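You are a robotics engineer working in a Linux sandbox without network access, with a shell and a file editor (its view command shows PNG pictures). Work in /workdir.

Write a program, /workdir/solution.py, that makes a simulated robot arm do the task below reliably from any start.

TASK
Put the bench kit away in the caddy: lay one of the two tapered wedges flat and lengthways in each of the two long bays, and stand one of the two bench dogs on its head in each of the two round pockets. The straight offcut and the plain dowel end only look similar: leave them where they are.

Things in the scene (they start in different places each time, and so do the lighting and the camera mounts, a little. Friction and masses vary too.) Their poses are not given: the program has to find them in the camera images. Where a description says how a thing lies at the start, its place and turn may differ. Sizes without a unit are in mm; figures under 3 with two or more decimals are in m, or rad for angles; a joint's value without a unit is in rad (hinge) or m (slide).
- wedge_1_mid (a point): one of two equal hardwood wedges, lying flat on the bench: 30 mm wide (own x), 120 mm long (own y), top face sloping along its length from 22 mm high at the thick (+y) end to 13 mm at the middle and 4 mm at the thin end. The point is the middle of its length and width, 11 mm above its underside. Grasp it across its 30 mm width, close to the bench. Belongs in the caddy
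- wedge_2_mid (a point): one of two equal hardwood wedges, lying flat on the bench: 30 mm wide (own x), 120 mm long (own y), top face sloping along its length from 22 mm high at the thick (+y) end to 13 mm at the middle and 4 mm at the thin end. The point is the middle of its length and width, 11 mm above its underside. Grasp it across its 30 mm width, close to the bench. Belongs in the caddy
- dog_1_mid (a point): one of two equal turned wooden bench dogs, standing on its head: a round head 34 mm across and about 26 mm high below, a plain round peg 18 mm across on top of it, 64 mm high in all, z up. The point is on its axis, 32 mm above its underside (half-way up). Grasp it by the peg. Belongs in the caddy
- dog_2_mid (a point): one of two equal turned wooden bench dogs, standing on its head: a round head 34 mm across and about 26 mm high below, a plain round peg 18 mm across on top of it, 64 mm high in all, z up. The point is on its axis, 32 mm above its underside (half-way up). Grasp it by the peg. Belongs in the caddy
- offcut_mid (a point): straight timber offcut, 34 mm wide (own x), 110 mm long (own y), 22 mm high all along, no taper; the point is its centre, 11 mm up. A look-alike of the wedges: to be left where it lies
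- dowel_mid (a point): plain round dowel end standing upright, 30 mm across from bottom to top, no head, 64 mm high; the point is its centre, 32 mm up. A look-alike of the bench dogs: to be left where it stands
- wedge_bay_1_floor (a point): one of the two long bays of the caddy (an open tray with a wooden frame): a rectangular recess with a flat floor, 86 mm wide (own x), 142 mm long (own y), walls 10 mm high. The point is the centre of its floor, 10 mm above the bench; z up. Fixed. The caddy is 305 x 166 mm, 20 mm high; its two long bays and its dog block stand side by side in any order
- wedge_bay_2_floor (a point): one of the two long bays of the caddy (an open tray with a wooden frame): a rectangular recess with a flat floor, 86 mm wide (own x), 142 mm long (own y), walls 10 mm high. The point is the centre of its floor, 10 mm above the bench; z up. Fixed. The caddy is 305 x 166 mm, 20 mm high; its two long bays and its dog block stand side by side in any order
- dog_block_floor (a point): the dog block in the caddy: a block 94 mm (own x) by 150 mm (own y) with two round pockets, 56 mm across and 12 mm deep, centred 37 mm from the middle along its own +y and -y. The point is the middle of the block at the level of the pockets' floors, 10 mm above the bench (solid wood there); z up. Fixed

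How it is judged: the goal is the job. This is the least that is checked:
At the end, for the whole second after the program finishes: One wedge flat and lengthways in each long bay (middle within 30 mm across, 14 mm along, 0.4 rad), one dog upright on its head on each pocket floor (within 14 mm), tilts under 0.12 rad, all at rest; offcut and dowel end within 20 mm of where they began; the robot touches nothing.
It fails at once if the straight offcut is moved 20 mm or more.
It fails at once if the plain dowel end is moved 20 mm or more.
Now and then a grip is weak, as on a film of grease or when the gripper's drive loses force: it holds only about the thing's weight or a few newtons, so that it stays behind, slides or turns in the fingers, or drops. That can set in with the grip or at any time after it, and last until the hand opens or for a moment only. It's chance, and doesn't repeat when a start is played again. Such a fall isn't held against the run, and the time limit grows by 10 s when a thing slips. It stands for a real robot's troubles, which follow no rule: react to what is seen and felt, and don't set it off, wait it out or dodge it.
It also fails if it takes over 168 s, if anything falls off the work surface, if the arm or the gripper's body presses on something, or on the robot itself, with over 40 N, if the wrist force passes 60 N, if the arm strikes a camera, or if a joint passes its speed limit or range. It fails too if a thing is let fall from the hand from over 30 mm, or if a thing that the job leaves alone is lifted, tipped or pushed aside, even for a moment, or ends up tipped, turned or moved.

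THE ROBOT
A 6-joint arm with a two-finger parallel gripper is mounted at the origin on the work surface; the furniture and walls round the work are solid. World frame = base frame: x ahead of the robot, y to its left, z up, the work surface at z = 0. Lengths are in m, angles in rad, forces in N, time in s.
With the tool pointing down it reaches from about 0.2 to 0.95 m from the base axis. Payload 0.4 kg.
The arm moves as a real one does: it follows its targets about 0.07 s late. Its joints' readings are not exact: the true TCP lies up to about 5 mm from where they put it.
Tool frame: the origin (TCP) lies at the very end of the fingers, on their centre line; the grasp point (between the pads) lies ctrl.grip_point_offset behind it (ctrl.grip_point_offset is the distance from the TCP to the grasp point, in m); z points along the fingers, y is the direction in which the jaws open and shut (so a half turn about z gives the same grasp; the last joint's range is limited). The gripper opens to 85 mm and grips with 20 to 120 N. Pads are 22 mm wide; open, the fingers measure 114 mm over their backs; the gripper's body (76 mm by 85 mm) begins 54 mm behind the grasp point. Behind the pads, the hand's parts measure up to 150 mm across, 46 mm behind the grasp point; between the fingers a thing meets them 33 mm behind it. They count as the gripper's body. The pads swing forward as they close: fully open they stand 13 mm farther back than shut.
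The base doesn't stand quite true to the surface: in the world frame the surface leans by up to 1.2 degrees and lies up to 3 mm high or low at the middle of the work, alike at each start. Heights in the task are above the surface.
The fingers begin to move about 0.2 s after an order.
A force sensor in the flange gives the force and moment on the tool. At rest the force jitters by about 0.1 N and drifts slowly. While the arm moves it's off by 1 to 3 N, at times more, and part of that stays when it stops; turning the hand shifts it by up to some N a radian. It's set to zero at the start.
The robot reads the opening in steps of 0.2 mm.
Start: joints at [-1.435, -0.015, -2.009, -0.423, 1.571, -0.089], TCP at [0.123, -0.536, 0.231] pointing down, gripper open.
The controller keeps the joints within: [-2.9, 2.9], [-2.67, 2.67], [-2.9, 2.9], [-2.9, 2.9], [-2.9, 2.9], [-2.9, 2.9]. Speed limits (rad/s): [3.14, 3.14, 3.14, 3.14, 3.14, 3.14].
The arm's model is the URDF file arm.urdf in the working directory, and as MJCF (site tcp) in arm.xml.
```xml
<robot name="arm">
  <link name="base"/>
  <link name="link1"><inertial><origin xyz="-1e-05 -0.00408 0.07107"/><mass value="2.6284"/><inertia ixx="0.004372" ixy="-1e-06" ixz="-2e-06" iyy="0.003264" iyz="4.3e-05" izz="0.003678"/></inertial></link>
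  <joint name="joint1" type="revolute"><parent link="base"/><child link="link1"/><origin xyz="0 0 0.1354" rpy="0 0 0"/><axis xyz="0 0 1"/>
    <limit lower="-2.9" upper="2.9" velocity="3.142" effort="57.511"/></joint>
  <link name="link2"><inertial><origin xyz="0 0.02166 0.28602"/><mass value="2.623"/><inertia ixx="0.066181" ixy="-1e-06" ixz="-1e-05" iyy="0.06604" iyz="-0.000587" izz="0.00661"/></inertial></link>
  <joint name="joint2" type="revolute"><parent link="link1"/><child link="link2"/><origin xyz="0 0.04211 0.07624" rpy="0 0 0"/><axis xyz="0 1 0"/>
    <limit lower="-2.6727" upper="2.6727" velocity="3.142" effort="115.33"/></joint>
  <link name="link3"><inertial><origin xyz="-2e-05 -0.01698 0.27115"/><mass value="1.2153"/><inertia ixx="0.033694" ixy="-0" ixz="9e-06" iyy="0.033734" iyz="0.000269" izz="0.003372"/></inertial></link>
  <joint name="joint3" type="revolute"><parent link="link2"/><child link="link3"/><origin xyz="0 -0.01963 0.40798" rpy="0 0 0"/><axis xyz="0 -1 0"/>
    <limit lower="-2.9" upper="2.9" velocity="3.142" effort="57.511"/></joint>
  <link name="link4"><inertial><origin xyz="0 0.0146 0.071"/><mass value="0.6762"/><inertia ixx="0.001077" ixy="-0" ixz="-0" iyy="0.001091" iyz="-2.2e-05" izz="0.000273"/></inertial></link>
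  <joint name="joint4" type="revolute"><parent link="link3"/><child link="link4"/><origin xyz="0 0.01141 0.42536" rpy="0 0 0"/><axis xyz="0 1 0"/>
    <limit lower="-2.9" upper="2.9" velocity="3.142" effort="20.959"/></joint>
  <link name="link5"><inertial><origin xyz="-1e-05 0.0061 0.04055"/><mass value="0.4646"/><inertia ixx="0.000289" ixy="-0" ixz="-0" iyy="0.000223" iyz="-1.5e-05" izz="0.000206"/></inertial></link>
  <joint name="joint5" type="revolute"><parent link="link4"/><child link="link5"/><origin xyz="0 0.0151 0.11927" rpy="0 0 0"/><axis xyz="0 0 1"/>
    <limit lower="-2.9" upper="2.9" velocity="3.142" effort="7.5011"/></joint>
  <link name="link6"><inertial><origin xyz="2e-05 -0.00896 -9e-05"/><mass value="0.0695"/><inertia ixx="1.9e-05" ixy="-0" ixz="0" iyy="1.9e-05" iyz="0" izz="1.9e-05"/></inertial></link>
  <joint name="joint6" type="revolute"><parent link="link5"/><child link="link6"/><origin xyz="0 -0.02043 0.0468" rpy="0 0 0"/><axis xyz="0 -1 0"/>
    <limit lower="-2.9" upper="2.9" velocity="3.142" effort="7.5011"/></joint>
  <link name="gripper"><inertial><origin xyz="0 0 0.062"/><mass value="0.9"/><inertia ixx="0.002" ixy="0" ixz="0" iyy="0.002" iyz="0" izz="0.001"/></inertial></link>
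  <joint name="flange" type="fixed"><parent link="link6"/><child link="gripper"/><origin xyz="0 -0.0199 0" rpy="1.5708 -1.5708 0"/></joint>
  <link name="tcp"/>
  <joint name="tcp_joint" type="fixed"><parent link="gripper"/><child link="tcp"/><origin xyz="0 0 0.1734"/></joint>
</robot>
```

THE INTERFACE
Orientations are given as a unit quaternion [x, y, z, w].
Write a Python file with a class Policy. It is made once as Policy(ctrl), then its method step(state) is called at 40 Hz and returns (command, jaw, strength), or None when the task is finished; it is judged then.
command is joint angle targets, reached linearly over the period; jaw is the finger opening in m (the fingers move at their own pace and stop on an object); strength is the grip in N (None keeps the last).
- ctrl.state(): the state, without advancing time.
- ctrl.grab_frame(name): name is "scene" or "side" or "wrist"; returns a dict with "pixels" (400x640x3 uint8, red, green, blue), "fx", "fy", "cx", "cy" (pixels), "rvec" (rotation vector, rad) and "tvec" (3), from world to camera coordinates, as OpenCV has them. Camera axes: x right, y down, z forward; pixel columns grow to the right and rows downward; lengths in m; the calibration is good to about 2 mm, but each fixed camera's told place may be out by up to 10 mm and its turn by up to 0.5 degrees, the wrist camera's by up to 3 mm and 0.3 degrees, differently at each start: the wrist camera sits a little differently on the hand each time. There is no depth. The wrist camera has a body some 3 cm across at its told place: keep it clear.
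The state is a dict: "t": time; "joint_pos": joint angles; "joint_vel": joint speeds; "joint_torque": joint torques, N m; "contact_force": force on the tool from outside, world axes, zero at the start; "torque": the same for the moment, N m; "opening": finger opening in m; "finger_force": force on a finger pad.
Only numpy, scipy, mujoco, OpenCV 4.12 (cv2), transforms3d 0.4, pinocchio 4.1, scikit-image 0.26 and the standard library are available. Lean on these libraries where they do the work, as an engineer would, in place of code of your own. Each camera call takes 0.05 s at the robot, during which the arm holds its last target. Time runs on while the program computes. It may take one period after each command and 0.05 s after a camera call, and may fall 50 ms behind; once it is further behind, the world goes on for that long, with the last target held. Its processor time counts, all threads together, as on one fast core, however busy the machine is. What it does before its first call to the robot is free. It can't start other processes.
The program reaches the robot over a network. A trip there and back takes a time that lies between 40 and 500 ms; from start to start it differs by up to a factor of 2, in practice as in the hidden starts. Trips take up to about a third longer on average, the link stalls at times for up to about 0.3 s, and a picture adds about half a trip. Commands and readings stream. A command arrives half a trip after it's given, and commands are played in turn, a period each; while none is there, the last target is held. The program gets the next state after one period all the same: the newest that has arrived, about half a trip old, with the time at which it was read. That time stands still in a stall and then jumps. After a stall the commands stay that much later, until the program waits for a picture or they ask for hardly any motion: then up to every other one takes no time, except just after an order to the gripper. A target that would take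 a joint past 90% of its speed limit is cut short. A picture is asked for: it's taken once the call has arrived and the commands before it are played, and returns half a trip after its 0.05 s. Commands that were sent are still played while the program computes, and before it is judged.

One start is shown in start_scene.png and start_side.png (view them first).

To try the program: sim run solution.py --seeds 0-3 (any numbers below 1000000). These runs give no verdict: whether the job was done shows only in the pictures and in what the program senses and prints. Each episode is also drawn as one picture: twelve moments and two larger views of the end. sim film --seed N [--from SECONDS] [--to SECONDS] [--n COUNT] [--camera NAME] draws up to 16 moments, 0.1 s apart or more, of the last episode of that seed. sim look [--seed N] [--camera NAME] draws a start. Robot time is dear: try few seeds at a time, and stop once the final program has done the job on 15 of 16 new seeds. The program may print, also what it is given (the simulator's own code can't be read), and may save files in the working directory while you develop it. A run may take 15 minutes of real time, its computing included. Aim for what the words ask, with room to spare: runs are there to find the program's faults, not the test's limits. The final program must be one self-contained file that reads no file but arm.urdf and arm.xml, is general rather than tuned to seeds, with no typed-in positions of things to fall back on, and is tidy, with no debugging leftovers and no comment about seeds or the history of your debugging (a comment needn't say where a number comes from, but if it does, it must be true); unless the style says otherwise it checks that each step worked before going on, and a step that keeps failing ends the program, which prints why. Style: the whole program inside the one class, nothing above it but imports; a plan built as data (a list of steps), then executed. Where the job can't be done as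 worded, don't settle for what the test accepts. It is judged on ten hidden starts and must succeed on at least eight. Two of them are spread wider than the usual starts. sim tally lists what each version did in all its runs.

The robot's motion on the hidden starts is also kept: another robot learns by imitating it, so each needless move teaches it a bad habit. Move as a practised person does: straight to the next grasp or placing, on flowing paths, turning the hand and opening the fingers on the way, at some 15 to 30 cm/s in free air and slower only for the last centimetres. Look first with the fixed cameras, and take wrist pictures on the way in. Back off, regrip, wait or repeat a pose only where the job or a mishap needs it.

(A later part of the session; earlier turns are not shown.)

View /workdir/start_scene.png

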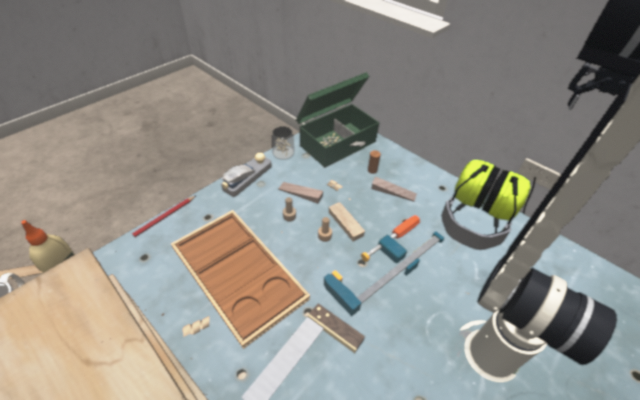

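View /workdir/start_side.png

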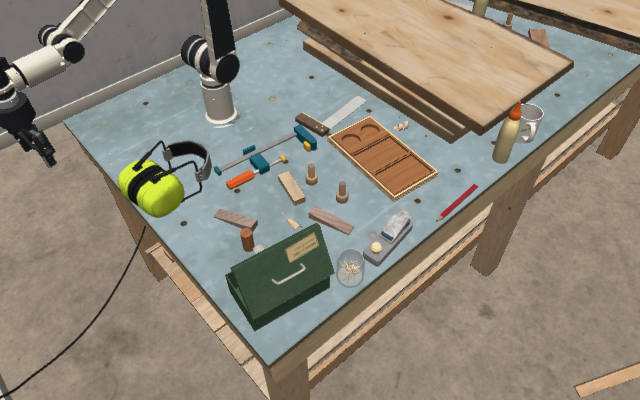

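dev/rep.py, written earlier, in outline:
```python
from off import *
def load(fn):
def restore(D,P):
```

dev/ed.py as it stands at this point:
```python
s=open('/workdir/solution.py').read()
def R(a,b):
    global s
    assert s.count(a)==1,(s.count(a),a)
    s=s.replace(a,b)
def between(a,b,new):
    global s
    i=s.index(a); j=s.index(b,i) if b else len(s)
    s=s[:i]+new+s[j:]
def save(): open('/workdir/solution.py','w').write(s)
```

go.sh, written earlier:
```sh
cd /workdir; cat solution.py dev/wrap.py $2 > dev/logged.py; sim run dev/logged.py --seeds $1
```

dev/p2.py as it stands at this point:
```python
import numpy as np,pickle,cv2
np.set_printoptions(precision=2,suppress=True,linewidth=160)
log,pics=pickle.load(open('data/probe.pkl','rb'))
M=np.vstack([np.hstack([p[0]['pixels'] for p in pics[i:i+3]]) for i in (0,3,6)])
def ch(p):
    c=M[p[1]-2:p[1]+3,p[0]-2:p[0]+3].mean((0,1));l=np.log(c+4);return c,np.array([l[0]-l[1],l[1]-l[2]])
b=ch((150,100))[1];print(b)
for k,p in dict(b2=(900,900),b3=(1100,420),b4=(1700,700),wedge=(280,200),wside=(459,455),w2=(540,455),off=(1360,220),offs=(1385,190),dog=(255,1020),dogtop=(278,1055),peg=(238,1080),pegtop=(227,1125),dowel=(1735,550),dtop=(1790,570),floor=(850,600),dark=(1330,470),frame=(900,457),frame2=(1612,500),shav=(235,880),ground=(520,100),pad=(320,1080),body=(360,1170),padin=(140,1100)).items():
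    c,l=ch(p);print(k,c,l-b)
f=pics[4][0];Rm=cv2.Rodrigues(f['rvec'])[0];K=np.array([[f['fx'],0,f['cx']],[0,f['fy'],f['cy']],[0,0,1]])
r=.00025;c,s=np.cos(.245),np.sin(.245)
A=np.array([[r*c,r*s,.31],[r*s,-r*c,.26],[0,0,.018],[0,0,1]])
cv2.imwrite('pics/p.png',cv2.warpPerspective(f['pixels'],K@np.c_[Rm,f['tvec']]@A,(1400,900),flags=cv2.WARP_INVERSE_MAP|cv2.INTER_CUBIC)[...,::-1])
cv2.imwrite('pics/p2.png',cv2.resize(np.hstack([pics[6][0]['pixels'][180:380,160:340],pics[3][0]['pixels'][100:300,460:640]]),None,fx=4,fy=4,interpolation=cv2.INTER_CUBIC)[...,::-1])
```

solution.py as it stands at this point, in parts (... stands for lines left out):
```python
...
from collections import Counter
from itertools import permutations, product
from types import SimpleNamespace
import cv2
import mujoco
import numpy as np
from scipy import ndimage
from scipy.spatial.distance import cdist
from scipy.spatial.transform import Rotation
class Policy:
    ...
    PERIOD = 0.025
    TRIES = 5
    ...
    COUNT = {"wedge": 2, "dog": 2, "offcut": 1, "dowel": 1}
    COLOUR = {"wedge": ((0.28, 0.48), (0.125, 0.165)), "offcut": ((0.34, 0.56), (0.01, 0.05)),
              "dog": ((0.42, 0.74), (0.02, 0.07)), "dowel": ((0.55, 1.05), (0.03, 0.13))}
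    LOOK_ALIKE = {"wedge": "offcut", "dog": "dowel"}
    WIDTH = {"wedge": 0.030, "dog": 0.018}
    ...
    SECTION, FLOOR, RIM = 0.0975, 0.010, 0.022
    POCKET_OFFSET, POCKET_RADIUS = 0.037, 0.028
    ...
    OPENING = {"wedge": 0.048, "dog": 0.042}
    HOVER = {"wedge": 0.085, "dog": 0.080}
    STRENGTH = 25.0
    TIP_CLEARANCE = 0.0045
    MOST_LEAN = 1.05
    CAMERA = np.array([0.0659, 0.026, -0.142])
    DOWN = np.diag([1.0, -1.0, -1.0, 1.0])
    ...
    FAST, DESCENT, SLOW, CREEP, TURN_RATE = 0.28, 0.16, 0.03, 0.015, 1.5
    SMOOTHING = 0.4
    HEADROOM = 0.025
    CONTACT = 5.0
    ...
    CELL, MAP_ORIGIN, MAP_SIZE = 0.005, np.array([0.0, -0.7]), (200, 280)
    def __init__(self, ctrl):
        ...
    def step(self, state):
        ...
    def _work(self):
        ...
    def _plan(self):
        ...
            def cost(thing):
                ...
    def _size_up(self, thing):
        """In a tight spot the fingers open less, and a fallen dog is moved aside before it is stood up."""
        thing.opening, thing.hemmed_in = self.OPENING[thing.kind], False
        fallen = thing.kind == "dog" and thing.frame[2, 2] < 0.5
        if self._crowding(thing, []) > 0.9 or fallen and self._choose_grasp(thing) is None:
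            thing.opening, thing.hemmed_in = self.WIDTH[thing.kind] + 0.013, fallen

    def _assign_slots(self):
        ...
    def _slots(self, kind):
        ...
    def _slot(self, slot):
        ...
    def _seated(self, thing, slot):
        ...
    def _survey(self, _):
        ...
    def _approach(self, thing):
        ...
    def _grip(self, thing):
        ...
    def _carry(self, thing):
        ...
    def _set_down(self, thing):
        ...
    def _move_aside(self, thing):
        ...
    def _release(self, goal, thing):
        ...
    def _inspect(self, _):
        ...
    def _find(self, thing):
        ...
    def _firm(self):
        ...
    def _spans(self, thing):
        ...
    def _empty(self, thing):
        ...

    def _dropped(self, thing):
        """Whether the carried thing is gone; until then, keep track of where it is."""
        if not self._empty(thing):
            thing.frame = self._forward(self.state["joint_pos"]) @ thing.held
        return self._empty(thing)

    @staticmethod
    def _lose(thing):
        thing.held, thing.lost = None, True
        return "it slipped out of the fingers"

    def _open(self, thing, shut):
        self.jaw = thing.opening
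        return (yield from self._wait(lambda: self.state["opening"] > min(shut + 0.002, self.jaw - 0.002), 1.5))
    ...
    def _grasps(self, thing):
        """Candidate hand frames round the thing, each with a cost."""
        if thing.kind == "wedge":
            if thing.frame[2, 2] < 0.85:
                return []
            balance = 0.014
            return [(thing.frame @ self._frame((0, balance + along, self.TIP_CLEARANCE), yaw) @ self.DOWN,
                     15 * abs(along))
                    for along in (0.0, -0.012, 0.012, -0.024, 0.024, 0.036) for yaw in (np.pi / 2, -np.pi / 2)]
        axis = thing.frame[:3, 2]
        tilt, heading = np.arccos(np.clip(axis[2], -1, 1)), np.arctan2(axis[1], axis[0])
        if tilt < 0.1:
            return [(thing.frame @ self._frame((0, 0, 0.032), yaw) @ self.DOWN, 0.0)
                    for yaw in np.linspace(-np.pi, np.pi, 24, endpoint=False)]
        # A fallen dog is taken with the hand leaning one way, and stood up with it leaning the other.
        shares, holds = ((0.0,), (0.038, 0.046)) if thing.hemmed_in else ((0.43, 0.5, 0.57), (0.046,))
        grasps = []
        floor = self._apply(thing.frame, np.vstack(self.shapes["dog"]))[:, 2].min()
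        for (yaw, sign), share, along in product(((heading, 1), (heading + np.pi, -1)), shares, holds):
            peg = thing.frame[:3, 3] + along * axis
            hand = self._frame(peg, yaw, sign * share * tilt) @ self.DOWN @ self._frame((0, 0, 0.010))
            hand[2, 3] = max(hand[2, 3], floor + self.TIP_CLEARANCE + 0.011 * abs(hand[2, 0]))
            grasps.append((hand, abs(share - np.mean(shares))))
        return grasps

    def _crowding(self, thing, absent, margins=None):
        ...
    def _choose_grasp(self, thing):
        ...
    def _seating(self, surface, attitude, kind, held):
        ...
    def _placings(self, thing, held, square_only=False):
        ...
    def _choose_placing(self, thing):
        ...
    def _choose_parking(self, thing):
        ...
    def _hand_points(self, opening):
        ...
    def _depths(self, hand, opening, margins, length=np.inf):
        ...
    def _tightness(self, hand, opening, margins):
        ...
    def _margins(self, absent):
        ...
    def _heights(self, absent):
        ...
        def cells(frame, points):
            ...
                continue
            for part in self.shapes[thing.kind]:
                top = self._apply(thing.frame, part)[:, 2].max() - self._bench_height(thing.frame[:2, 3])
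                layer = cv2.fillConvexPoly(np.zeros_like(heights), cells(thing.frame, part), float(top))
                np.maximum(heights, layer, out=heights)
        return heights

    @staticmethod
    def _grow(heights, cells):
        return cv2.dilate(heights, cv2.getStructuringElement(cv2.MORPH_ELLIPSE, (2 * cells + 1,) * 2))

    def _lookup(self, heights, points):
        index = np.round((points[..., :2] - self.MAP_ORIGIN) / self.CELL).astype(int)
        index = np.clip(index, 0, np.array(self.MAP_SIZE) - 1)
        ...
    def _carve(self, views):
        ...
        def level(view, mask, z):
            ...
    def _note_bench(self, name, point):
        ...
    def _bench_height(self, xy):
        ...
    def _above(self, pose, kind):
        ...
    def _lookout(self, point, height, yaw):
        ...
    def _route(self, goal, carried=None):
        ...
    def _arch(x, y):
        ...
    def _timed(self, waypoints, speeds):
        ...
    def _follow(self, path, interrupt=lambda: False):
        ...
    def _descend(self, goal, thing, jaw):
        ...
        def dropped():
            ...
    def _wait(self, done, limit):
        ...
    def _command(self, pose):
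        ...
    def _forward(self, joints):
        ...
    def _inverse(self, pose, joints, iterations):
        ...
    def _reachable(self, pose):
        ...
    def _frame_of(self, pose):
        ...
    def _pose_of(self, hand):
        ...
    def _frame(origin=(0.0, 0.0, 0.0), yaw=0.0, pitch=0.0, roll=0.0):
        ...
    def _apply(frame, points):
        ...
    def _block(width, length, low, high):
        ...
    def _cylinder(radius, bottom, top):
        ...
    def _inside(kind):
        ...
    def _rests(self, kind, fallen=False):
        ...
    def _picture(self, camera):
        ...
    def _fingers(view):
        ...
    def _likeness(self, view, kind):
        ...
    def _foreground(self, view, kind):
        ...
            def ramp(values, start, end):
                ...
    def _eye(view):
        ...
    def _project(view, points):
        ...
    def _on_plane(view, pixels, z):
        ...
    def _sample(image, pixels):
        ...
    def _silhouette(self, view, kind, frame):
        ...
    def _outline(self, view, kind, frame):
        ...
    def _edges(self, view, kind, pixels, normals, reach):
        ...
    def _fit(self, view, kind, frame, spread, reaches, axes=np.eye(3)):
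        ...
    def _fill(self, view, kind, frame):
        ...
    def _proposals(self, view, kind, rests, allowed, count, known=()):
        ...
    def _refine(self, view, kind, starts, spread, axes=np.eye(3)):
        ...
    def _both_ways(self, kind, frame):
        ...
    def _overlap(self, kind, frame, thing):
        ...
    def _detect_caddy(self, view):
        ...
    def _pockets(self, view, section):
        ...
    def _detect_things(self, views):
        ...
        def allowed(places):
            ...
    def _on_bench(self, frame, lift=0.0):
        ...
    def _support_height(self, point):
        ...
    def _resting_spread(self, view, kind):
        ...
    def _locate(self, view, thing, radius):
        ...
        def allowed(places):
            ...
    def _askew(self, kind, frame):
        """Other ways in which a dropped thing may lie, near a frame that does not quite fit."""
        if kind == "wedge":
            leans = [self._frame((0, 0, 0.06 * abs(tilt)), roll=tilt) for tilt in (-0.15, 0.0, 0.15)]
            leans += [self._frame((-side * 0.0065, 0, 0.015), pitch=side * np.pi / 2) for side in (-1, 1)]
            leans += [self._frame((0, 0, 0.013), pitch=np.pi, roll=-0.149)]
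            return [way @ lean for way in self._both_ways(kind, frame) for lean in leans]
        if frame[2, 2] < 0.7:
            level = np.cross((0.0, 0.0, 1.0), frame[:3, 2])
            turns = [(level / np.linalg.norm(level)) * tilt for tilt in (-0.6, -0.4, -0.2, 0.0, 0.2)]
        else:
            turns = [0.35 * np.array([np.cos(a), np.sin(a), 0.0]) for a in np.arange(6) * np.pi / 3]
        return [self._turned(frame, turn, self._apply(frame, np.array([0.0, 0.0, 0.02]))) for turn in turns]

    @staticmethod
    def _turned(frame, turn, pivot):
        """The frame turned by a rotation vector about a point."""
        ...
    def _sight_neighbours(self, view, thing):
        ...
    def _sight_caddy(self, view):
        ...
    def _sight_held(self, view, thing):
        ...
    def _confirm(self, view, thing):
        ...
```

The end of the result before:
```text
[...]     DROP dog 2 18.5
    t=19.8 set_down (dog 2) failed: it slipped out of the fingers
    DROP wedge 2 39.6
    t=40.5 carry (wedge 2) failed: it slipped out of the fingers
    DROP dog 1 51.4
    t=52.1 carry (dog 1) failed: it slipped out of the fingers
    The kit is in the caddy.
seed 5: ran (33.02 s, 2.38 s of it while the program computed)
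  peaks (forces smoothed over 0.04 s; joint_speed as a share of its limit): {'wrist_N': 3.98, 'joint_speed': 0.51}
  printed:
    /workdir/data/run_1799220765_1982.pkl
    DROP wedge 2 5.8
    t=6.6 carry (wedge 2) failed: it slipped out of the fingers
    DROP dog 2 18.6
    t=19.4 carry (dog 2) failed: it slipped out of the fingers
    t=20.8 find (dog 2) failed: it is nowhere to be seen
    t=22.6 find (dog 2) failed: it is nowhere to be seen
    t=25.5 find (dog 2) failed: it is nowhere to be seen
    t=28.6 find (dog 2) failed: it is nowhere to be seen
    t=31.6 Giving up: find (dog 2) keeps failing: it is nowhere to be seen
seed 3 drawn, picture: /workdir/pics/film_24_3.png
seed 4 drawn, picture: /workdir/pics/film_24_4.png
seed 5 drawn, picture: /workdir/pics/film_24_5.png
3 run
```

```bash
cd /workdir; python3 - <<'E'
import sys,glob; sys.path.insert(0,'dev')
from rep import *
go(sorted(glob.glob('data/run_*')),lambda P:(P['name']=='wrist' and P['act'][1] in('dog 2',None) or P['act'][1]=='dog 1' and P['st']['t']>50) and not (P['act'][0]=='_find' and 22<P['st']['t']<32) or P['act'][0]=='_find' and 25<P['st']['t']<26)
E
```

View /workdir/pics/p.png

```text
data/run_1799220765_1978.pkl cpu [('_approach', 0.65), ('_approach', 0.14), ('_set_down', 0.09), ('_approach', 0.11), ('_set_down', 0.14), ('_find', 0.1)]
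 37.4 _approach dog 2 wrist [0.94, 0.31] at [ 0.6014 -0.0909 -0.0001] d [-0.0072  0.0021] n [-0.   -0.01  1.  ]
 41.2 _carry dog 2 caddy [-0.0012  0.0001 -0.0006] [0.9] held [0. 0. 0.] [0. 0. 0.] [0.0, 0.01]
 42.1 _find dog 2 wrist [0.46, 0.59, 0.22, 0.1, 0.2, 0.2, 0.24, 0.88, 0.29] at [0.3628 0.2555 0.0253] d [-0.0721  0.0013] n [-0.88  0.44 -0.18]
 43.6 _approach dog 2 wrist [0.35, 0.45, 0.76, 0.87, 0.21] at [0.3629 0.2555 0.0208] d [0.0001 0.    ] n [-0.89  0.44 -0.13]
 49.2 _approach dog 2 wrist [0.26, 0.45, 0.79, 0.2] at [0.4211 0.1099 0.0227] d [0.0011 0.0003] n [-0.09  0.98 -0.18]
 52.7 _carry dog 2 caddy [-0.0012  0.0003 -0.0006] [0.93] held [ 0.0003  0.0004 -0.0004] [ 0.  0. -0.] [0.73, 0.72]
 54.8 _set_down dog 2 | False [0. 0. 1.] [0.26, 0.1, 0.1, 0.03, 0.07, 0.26, 0.39]
 56.3 _find dog 2 wrist [0.77, 0.9, 0.0] at [0.4322 0.2708 0.0091] d [0.0033 0.0023] n [-0.02 -0.    1.  ]
 57.5 _inspect  caddy [ 0.0006 -0.     -0.0011] [0.93] | True [ 1. -2. -0.] [0.8] | True [ 4. -4. -0.] [0.98] | True [-0. -1.  1.] [0.97] | True [ 4.  2. -0.] [0.81]
data/run_1799220765_1979.pkl cpu [('_approach', 0.61), ('_approach', 0.14), ('_set_down', 0.12), ('_approach', 0.18), ('_grip', 0.11), ('_set_down', 0.13), ('_set_down', 0.13)]
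 15.6 _approach dog 2 wrist [0.95, 0.29] at [ 0.5719  0.0522 -0.0017] d [0.0004 0.0054] n [-0.01 -0.01  1.  ]
 18.9 _carry dog 2 caddy [ 0.0007 -0.001   0.0006] [0.85] held [-0.0001  0.0025 -0.0004] [-0.  0.  0.] [0.72, 0.72]
 20.8 _find dog 2 wrist [0.43, 0.45, 0.08, 0.22, 0.11, 0.19, 0.77, 0.92, 0.0] at [0.531  0.276  0.0283] d [-0.0053 -0.0031] n [ 0.97 -0.21  0.14]
 22.6 _approach dog 2 wrist [0.23, 0.24, 0.49, 0.74, 0.04, 0.73, 0.74, 0.03] at [0.5321 0.2742 0.0288] d [ 0.0012 -0.0018] n [ 0.97 -0.22  0.14]
 28.4 _approach dog 2 wrist [0.22, 0.45, 0.85, 0.33] at [0.5998 0.0524 0.0209] d [-0.0002  0.0027] n [ 0.04  0.98 -0.18]
 32.0 _carry dog 2 caddy [ 0.0032 -0.0005 -0.0004] [0.91] held [-0.002   0.0022  0.0003] [0. 0. 0.] [0.47, 0.48]
 34.0 _set_down dog 2 | True [ 2. -2. -1.] [0.81]
 53.0 _find dog 1 wrist [0.93, 0.33] at [ 0.5121  0.1341 -0.0005] d [-0.0028 -0.0369] n [-0.   -0.01  1.  ]
 53.9 _approach dog 1 wrist [0.93, 0.31] at [ 0.5122  0.134  -0.0012] d [ 0.0001 -0.    ] n [-0.   -0.01  1.  ]
 56.7 _carry dog 1 caddy [ 0.0007  0.     -0.0011] [0.87] held [0.0005 0.0019 0.0005] [ 0. -0.  0.] [0.6, 0.61]
 58.4 _set_down dog 1 | True [-1.  0. -2.] [0.8]
 59.7 _inspect  caddy [-0.0001 -0.0003 -0.0002] [0.94] | True [-1.  1. -1.] [0.89] | True [ 2.  0. -2.] [0.91] | True [-1. -0. -1.] [0.98] | True [0. 1. 0.] [0.97]
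data/run_1799220765_1982.pkl cpu [('_approach', 0.64), ('_approach', 0.13), ('_find', 0.43), ('_find', 0.43), ('_find', 0.37), ('_find', 0.44), ('_find', 0.35)]
 15.8 _approach dog 2 wrist [0.93, 0.29] at [ 0.5367 -0.0798 -0.0022] d [-0.0004 -0.0035] n [-0.   -0.01  1.  ]
 20.2 _find dog 2 wrist [0.14, 0.18, 0.1, 0.17, 0.09, 0.27, 0.05, 0.11, 0.11, 0.12, 0.19]
 22.0 _find dog 2 wrist [0.23, 0.33, 0.12, 0.14, 0.1, 0.14, 0.29, 0.31, 0.11, 0.17, 0.09, 0.14]
 25.0 _find dog 2 wrist [0.28, 0.33, 0.12, 0.15, 0.01, 0.01]
 25.2 _find dog 2 scene [0.09, 0.17, 0.17, 0.25, 0.13, 0.24, 0.28, 0.31, 0.08, 0.14, 0.15]
 25.5 _find dog 2 side [0.13, 0.33, 0.15, 0.3, 0.19, 0.32, 0.23, 0.26, 0.11, 0.15, 0.11, 0.12]
```

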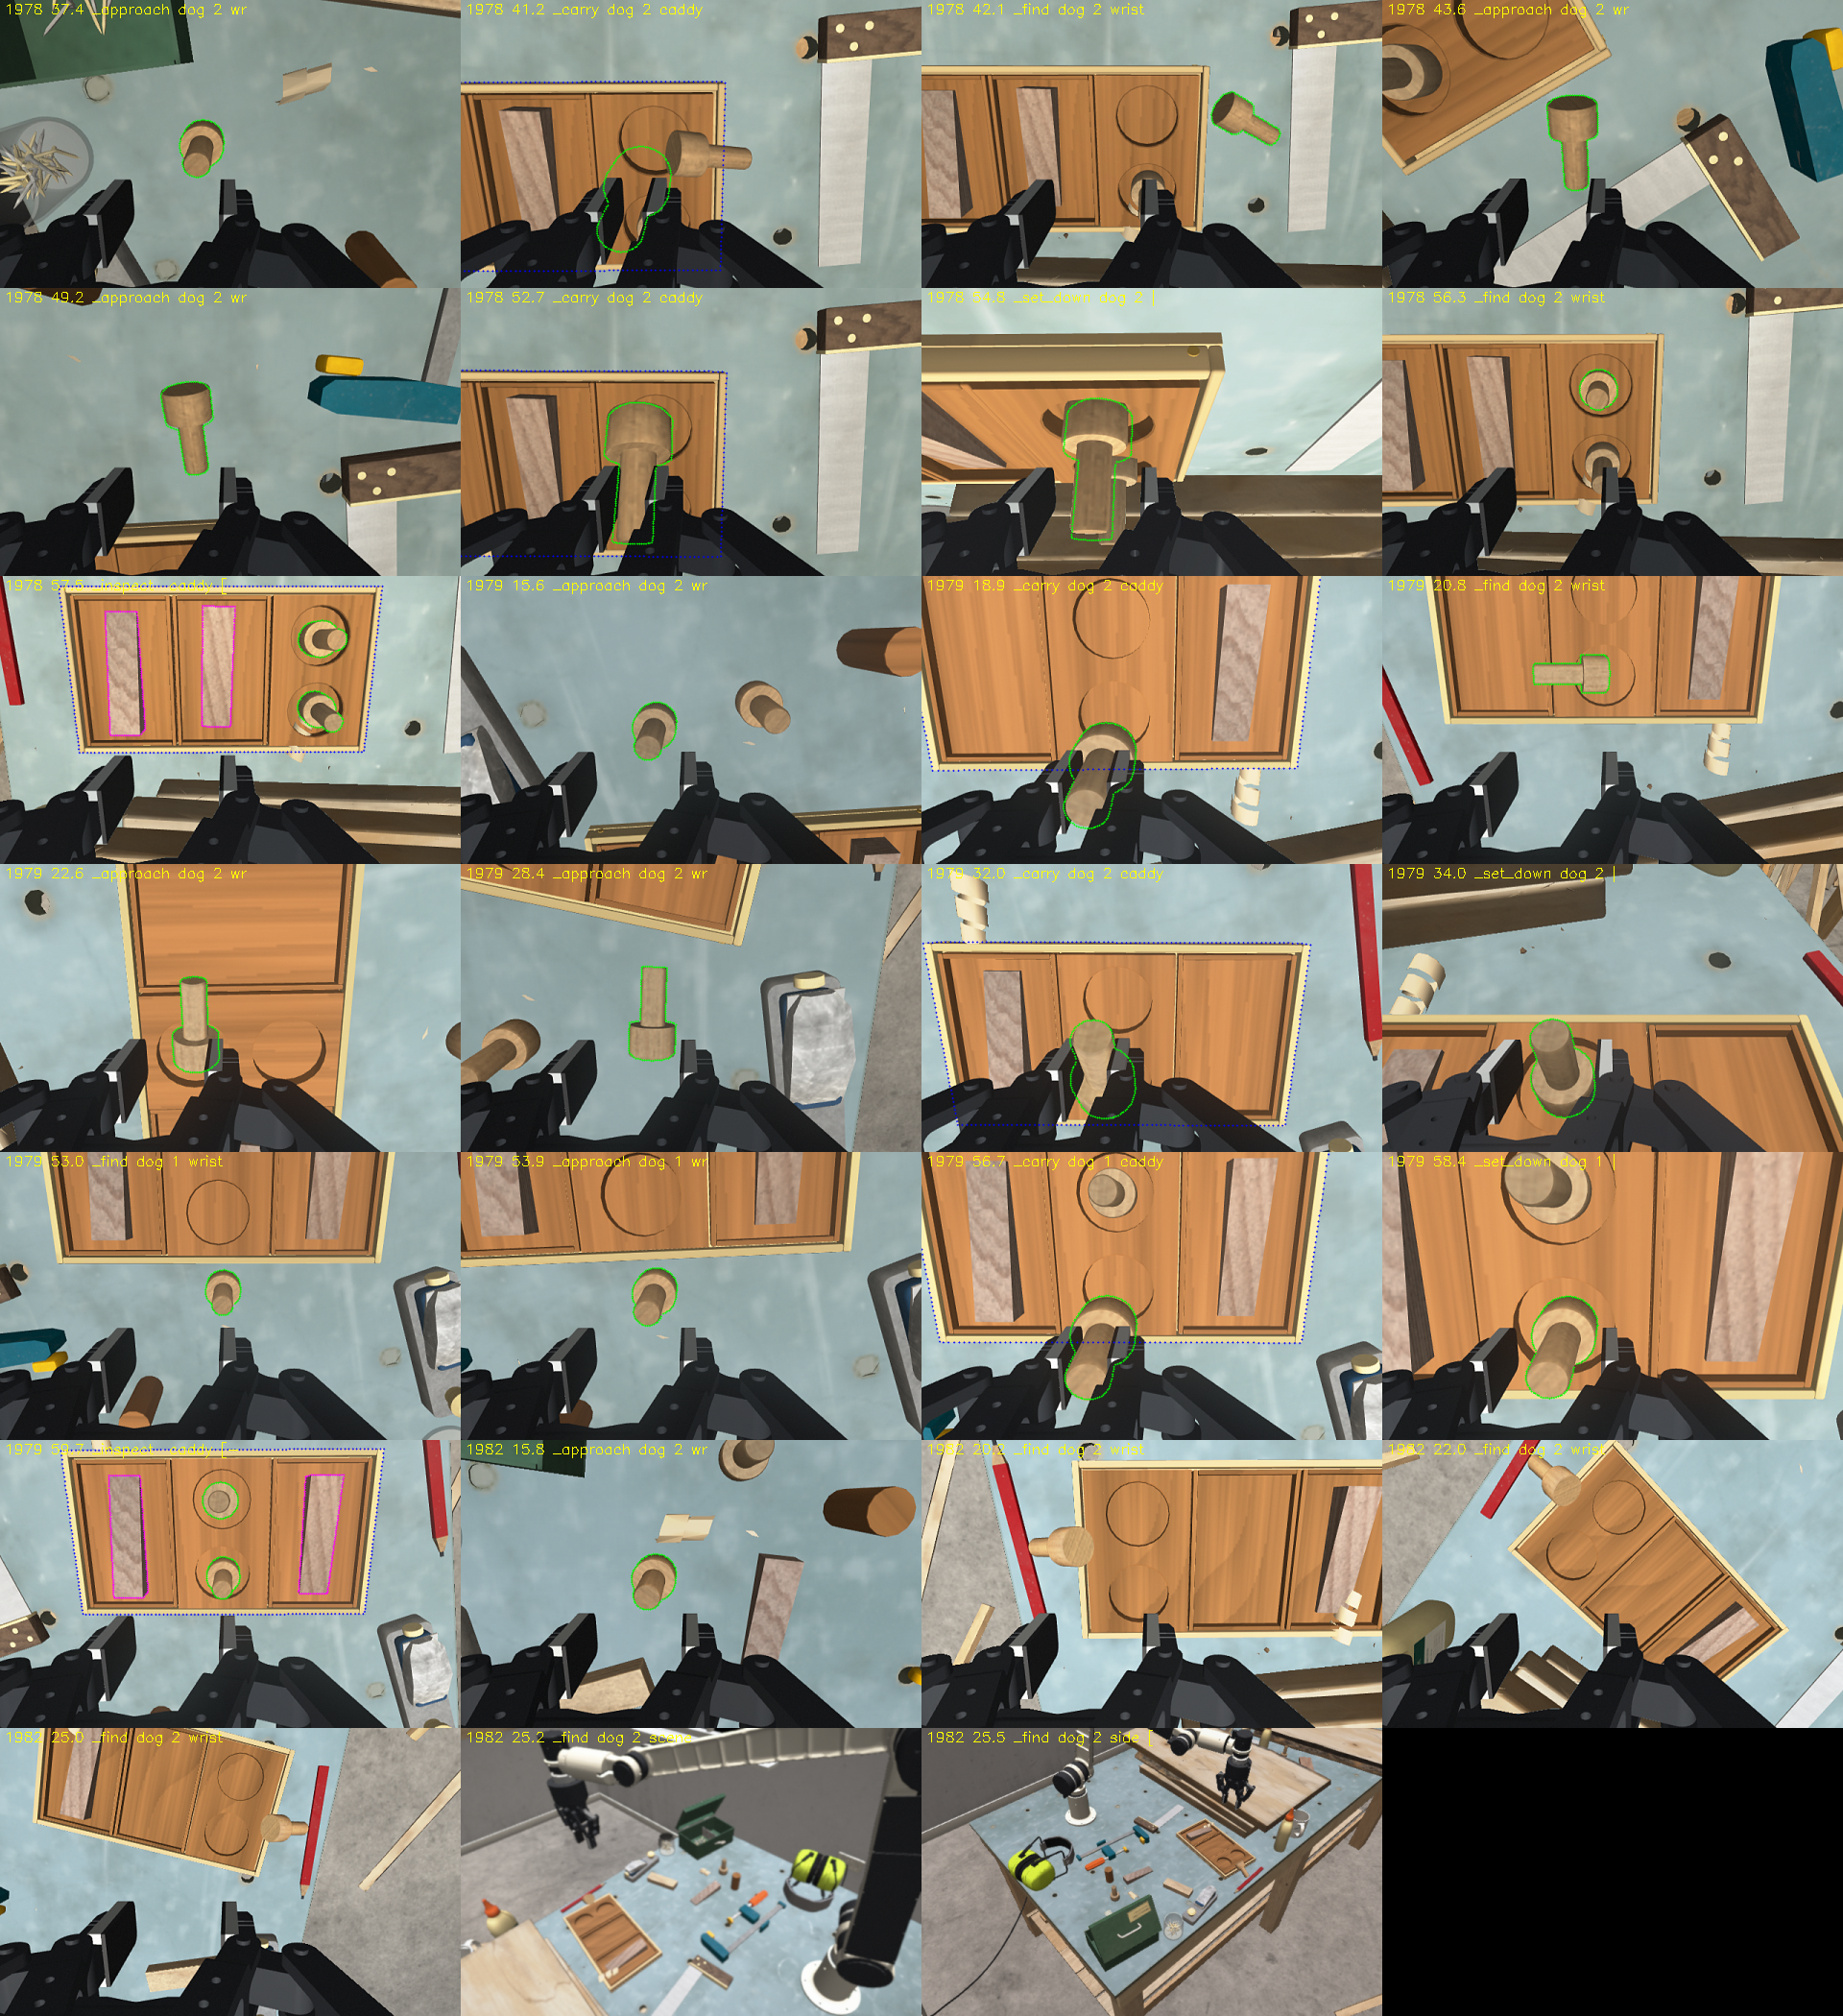

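```bash
cd /workdir; python3 - <<'E'
import sys,re; sys.path.insert(0,'dev')
from ed import *
between("        if frame[2, 2] < 0.7:","    @staticmethod\n    def _turned",'''        if frame[2, 2] < 0.7:
            level = np.cross((0.0, 0.0, 1.0), frame[:3, 2])
            level /= np.linalg.norm(level)
            head, tip = self._apply(frame, np.array([(0.0, 0.0, 0.02), (0.0, 0.0, 0.06)]))
            return [self._turned(frame, level * tilt, tip if tilt > 0 else head)
                    for tilt in (-0.6, -0.4, -0.2, 0.0, 0.25, 0.5)]
        head = self._apply(frame, np.array([0.0, 0.0, 0.02]))
        return [self._turned(frame, (0.35 * np.cos(a), 0.35 * np.sin(a), 0.0), head) for a in np.arange(6) * np.pi / 3]

''')
R('''        shares, holds = ((0.0,), (0.038, 0.046)) if thing.hemmed_in else ((0.43, 0.5, 0.57), (0.046,))
''','''        # To move it aside, the hand stays square to its axis.
        leans, holds = tilt * np.array([0.43, 0.5, 0.57]), (0.046,)
        if thing.hemmed_in:
            leans, holds = (max(0.0, tilt - 1.8),), (0.038, 0.046)
''')
R("sign), share, along in product(((heading, 1), (heading + np.pi, -1)), shares, holds)","sign), lean, along in product(((heading, 1), (heading + np.pi, -1)), leans, holds)")
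R("sign * share * tilt","sign * lean")
R("abs(share - np.mean(shares))","0.5 * abs(lean - np.mean(leans))")
R('''        if self._crowding(thing, []) > 0.9 or fallen''','''        if thing.kind == "dog" and thing.frame[2, 2] < -0.35:
            thing.hemmed_in = True  # propped head up: too steep to stand up in one go
        elif self._crowding(thing, []) > 0.9 or fallen''')
save()
E
python3 - <<'E'
import sys,glob; sys.path.insert(0,'dev')
from rep import *
go(sorted(glob.glob('data/run_*1982*')),lambda P:P['act']==('_find','dog 2') and P['st']['t']<26)
E
mv data/run_* old/; bash dev/go.sh 6-11
cat > dev/paths.py <<'E'
from rep import *
ims=[]
for fn in sys.argv[1:]:
    D=load(fn);L=D['L'];p=Policy(None)
    X=np.array([p._forward(l[0]['joint_pos'])[:3,3] for l in L]);T=np.array([l[0]['t'] for l in L]);Q=np.array([l[1] for l in L])
    a=cv2.resize(cv2.applyColorMap((D['clutter'][::-1,::-1]*1250).clip(0,255).astype(np.uint8),cv2.COLORMAP_BONE),None,fx=2,fy=2)[50:350]
    cv2.polylines(a,[np.c_[(.7-X[:,1])*400,(1-X[:,0])*400-50].astype(np.int32)],False,(0,255,255))
    b=np.full((300,1300,3),255,np.uint8);v=np.r_[0,np.linalg.norm(np.diff(Q[:,:3],axis=0),axis=1)*40]
    for y in (0,.1,.2,.3): cv2.line(b,(0,int(290-y*900)),(1300,int(290-y*900)),(220,220,220))
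    for y,c in ((X[:,2],(255,0,0)),(v,(0,0,255)),(.15+Q[:,3]/20,(0,160,0))): cv2.polylines(b,[np.c_[T*33,290-y*900].astype(np.int32)],False,c)
    ims.append(np.hstack([a,b]))
cv2.imwrite('pics/p2.png',np.vstack(ims))
E
python3 dev/paths.py data/run_*
```

View /workdir/pics/p2.png

```text
data/run_1799220765_1982.pkl cpu [('_approach', 0.64), ('_approach', 0.13), ('_find', 0.43), ('_find', 0.43), ('_find', 0.37), ('_find', 0.44), ('_find', 0.35)]
 20.2 _find dog 2 wrist [0.14, 0.18, 0.1, 0.17, 0.09, 0.27, 0.05, 0.11, 0.16, 0.12, 0.2]
 20.5 _find dog 2 scene [0.09, 0.18, 0.17, 0.24, 0.18, 0.25, 0.28, 0.3, 0.06, 0.18, 0.24]
 20.8 _find dog 2 side [0.08, 0.19, 0.37, 0.39, 0.15, 0.3, 0.24, 0.26, 0.33, 0.42, 0.11, 0.13]
 22.0 _find dog 2 wrist [0.23, 0.33, 0.12, 0.14, 0.1, 0.14, 0.29, 0.52, 0.11, 0.18, 0.09, 0.14]
 22.3 _find dog 2 scene [0.09, 0.18, 0.17, 0.24, 0.08, 0.3, 0.33, 0.07, 0.15, 0.15]
 22.6 _find dog 2 side [0.08, 0.19, 0.18, 0.35, 0.17, 0.28, 0.24, 0.26, 0.11, 0.23, 0.11, 0.11]
 25.0 _find dog 2 wrist [0.28, 0.33, 0.12, 0.15, 0.01, 0.01]
 25.2 _find dog 2 scene [0.09, 0.17, 0.17, 0.25, 0.13, 0.24, 0.28, 0.31, 0.08, 0.14, 0.15]
 25.5 _find dog 2 side [0.13, 0.33, 0.15, 0.3, 0.19, 0.32, 0.23, 0.26, 0.11, 0.23, 0.11, 0.12]
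seed 6: ran (33.03 s, 0.65 s of it while the program computed)
  peaks (forces smoothed over 0.04 s; joint_speed as a share of its limit): {'wrist_N': 4.86, 'joint_speed': 0.51}
  printed:
    /workdir/data/run_1799220881_2088.pkl
    The kit is in the caddy.
seed 7: ran (31.98 s, 0.57 s of it while the program computed)
  peaks (forces smoothed over 0.04 s; joint_speed as a share of its limit): {'wrist_N': 2.8, 'joint_speed': 0.46}
  printed:
    /workdir/data/run_1799220881_2092.pkl
    The kit is in the caddy.
seed 8: ran (43.04 s, 0.94 s of it while the program computed)
  peaks (forces smoothed over 0.04 s; joint_speed as a share of its limit): {'wrist_N': 4.49, 'joint_speed': 0.56}
  printed:
    /workdir/data/run_1799220881_2091.pkl
    t=13.4 carry (wedge 2) failed: it slipped out of the fingers
    t=18.0 carry (wedge 2) failed: it slipped out of the fingers
    The kit is in the caddy.
seed 9: ran (35.23 s, 1.0 s of it while the program computed)
  peaks (forces smoothed over 0.04 s; joint_speed as a share of its limit): {'wrist_N': 2.8, 'joint_speed': 0.58}
  printed:
    /workdir/data/run_1799220881_2093.pkl
    The kit is in the caddy.
seed 10: ran (41.39 s, 0.67 s of it while the program computed)
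  peaks (forces smoothed over 0.04 s; joint_speed as a share of its limit): {'wrist_N': 6.92, 'joint_speed': 0.3}
  printed:
    /workdir/data/run_1799220918_2134.pkl
    t=21.1 carry (wedge 1) failed: it slipped out of the fingers
    The kit is in the caddy.
seed 11: ran (33.58 s, 0.64 s of it while the program computed)
  peaks (forces smoothed over 0.04 s; joint_speed as a share of its limit): {'wrist_N': 4.69, 'joint_speed': 0.32}
  printed:
    /workdir/data/run_1799220919_2137.pkl
    The kit is in the caddy.
seed 6 drawn, picture: /workdir/pics/film_30_6.png
seed 7 drawn, picture: /workdir/pics/film_30_7.png
seed 8 drawn, picture: /workdir/pics/film_30_8.png
seed 9 drawn, picture: /workdir/pics/film_30_9.png
seed 10 drawn, picture: /workdir/pics/film_30_10.png
seed 11 drawn, picture: /workdir/pics/film_30_11.png
6 run
```

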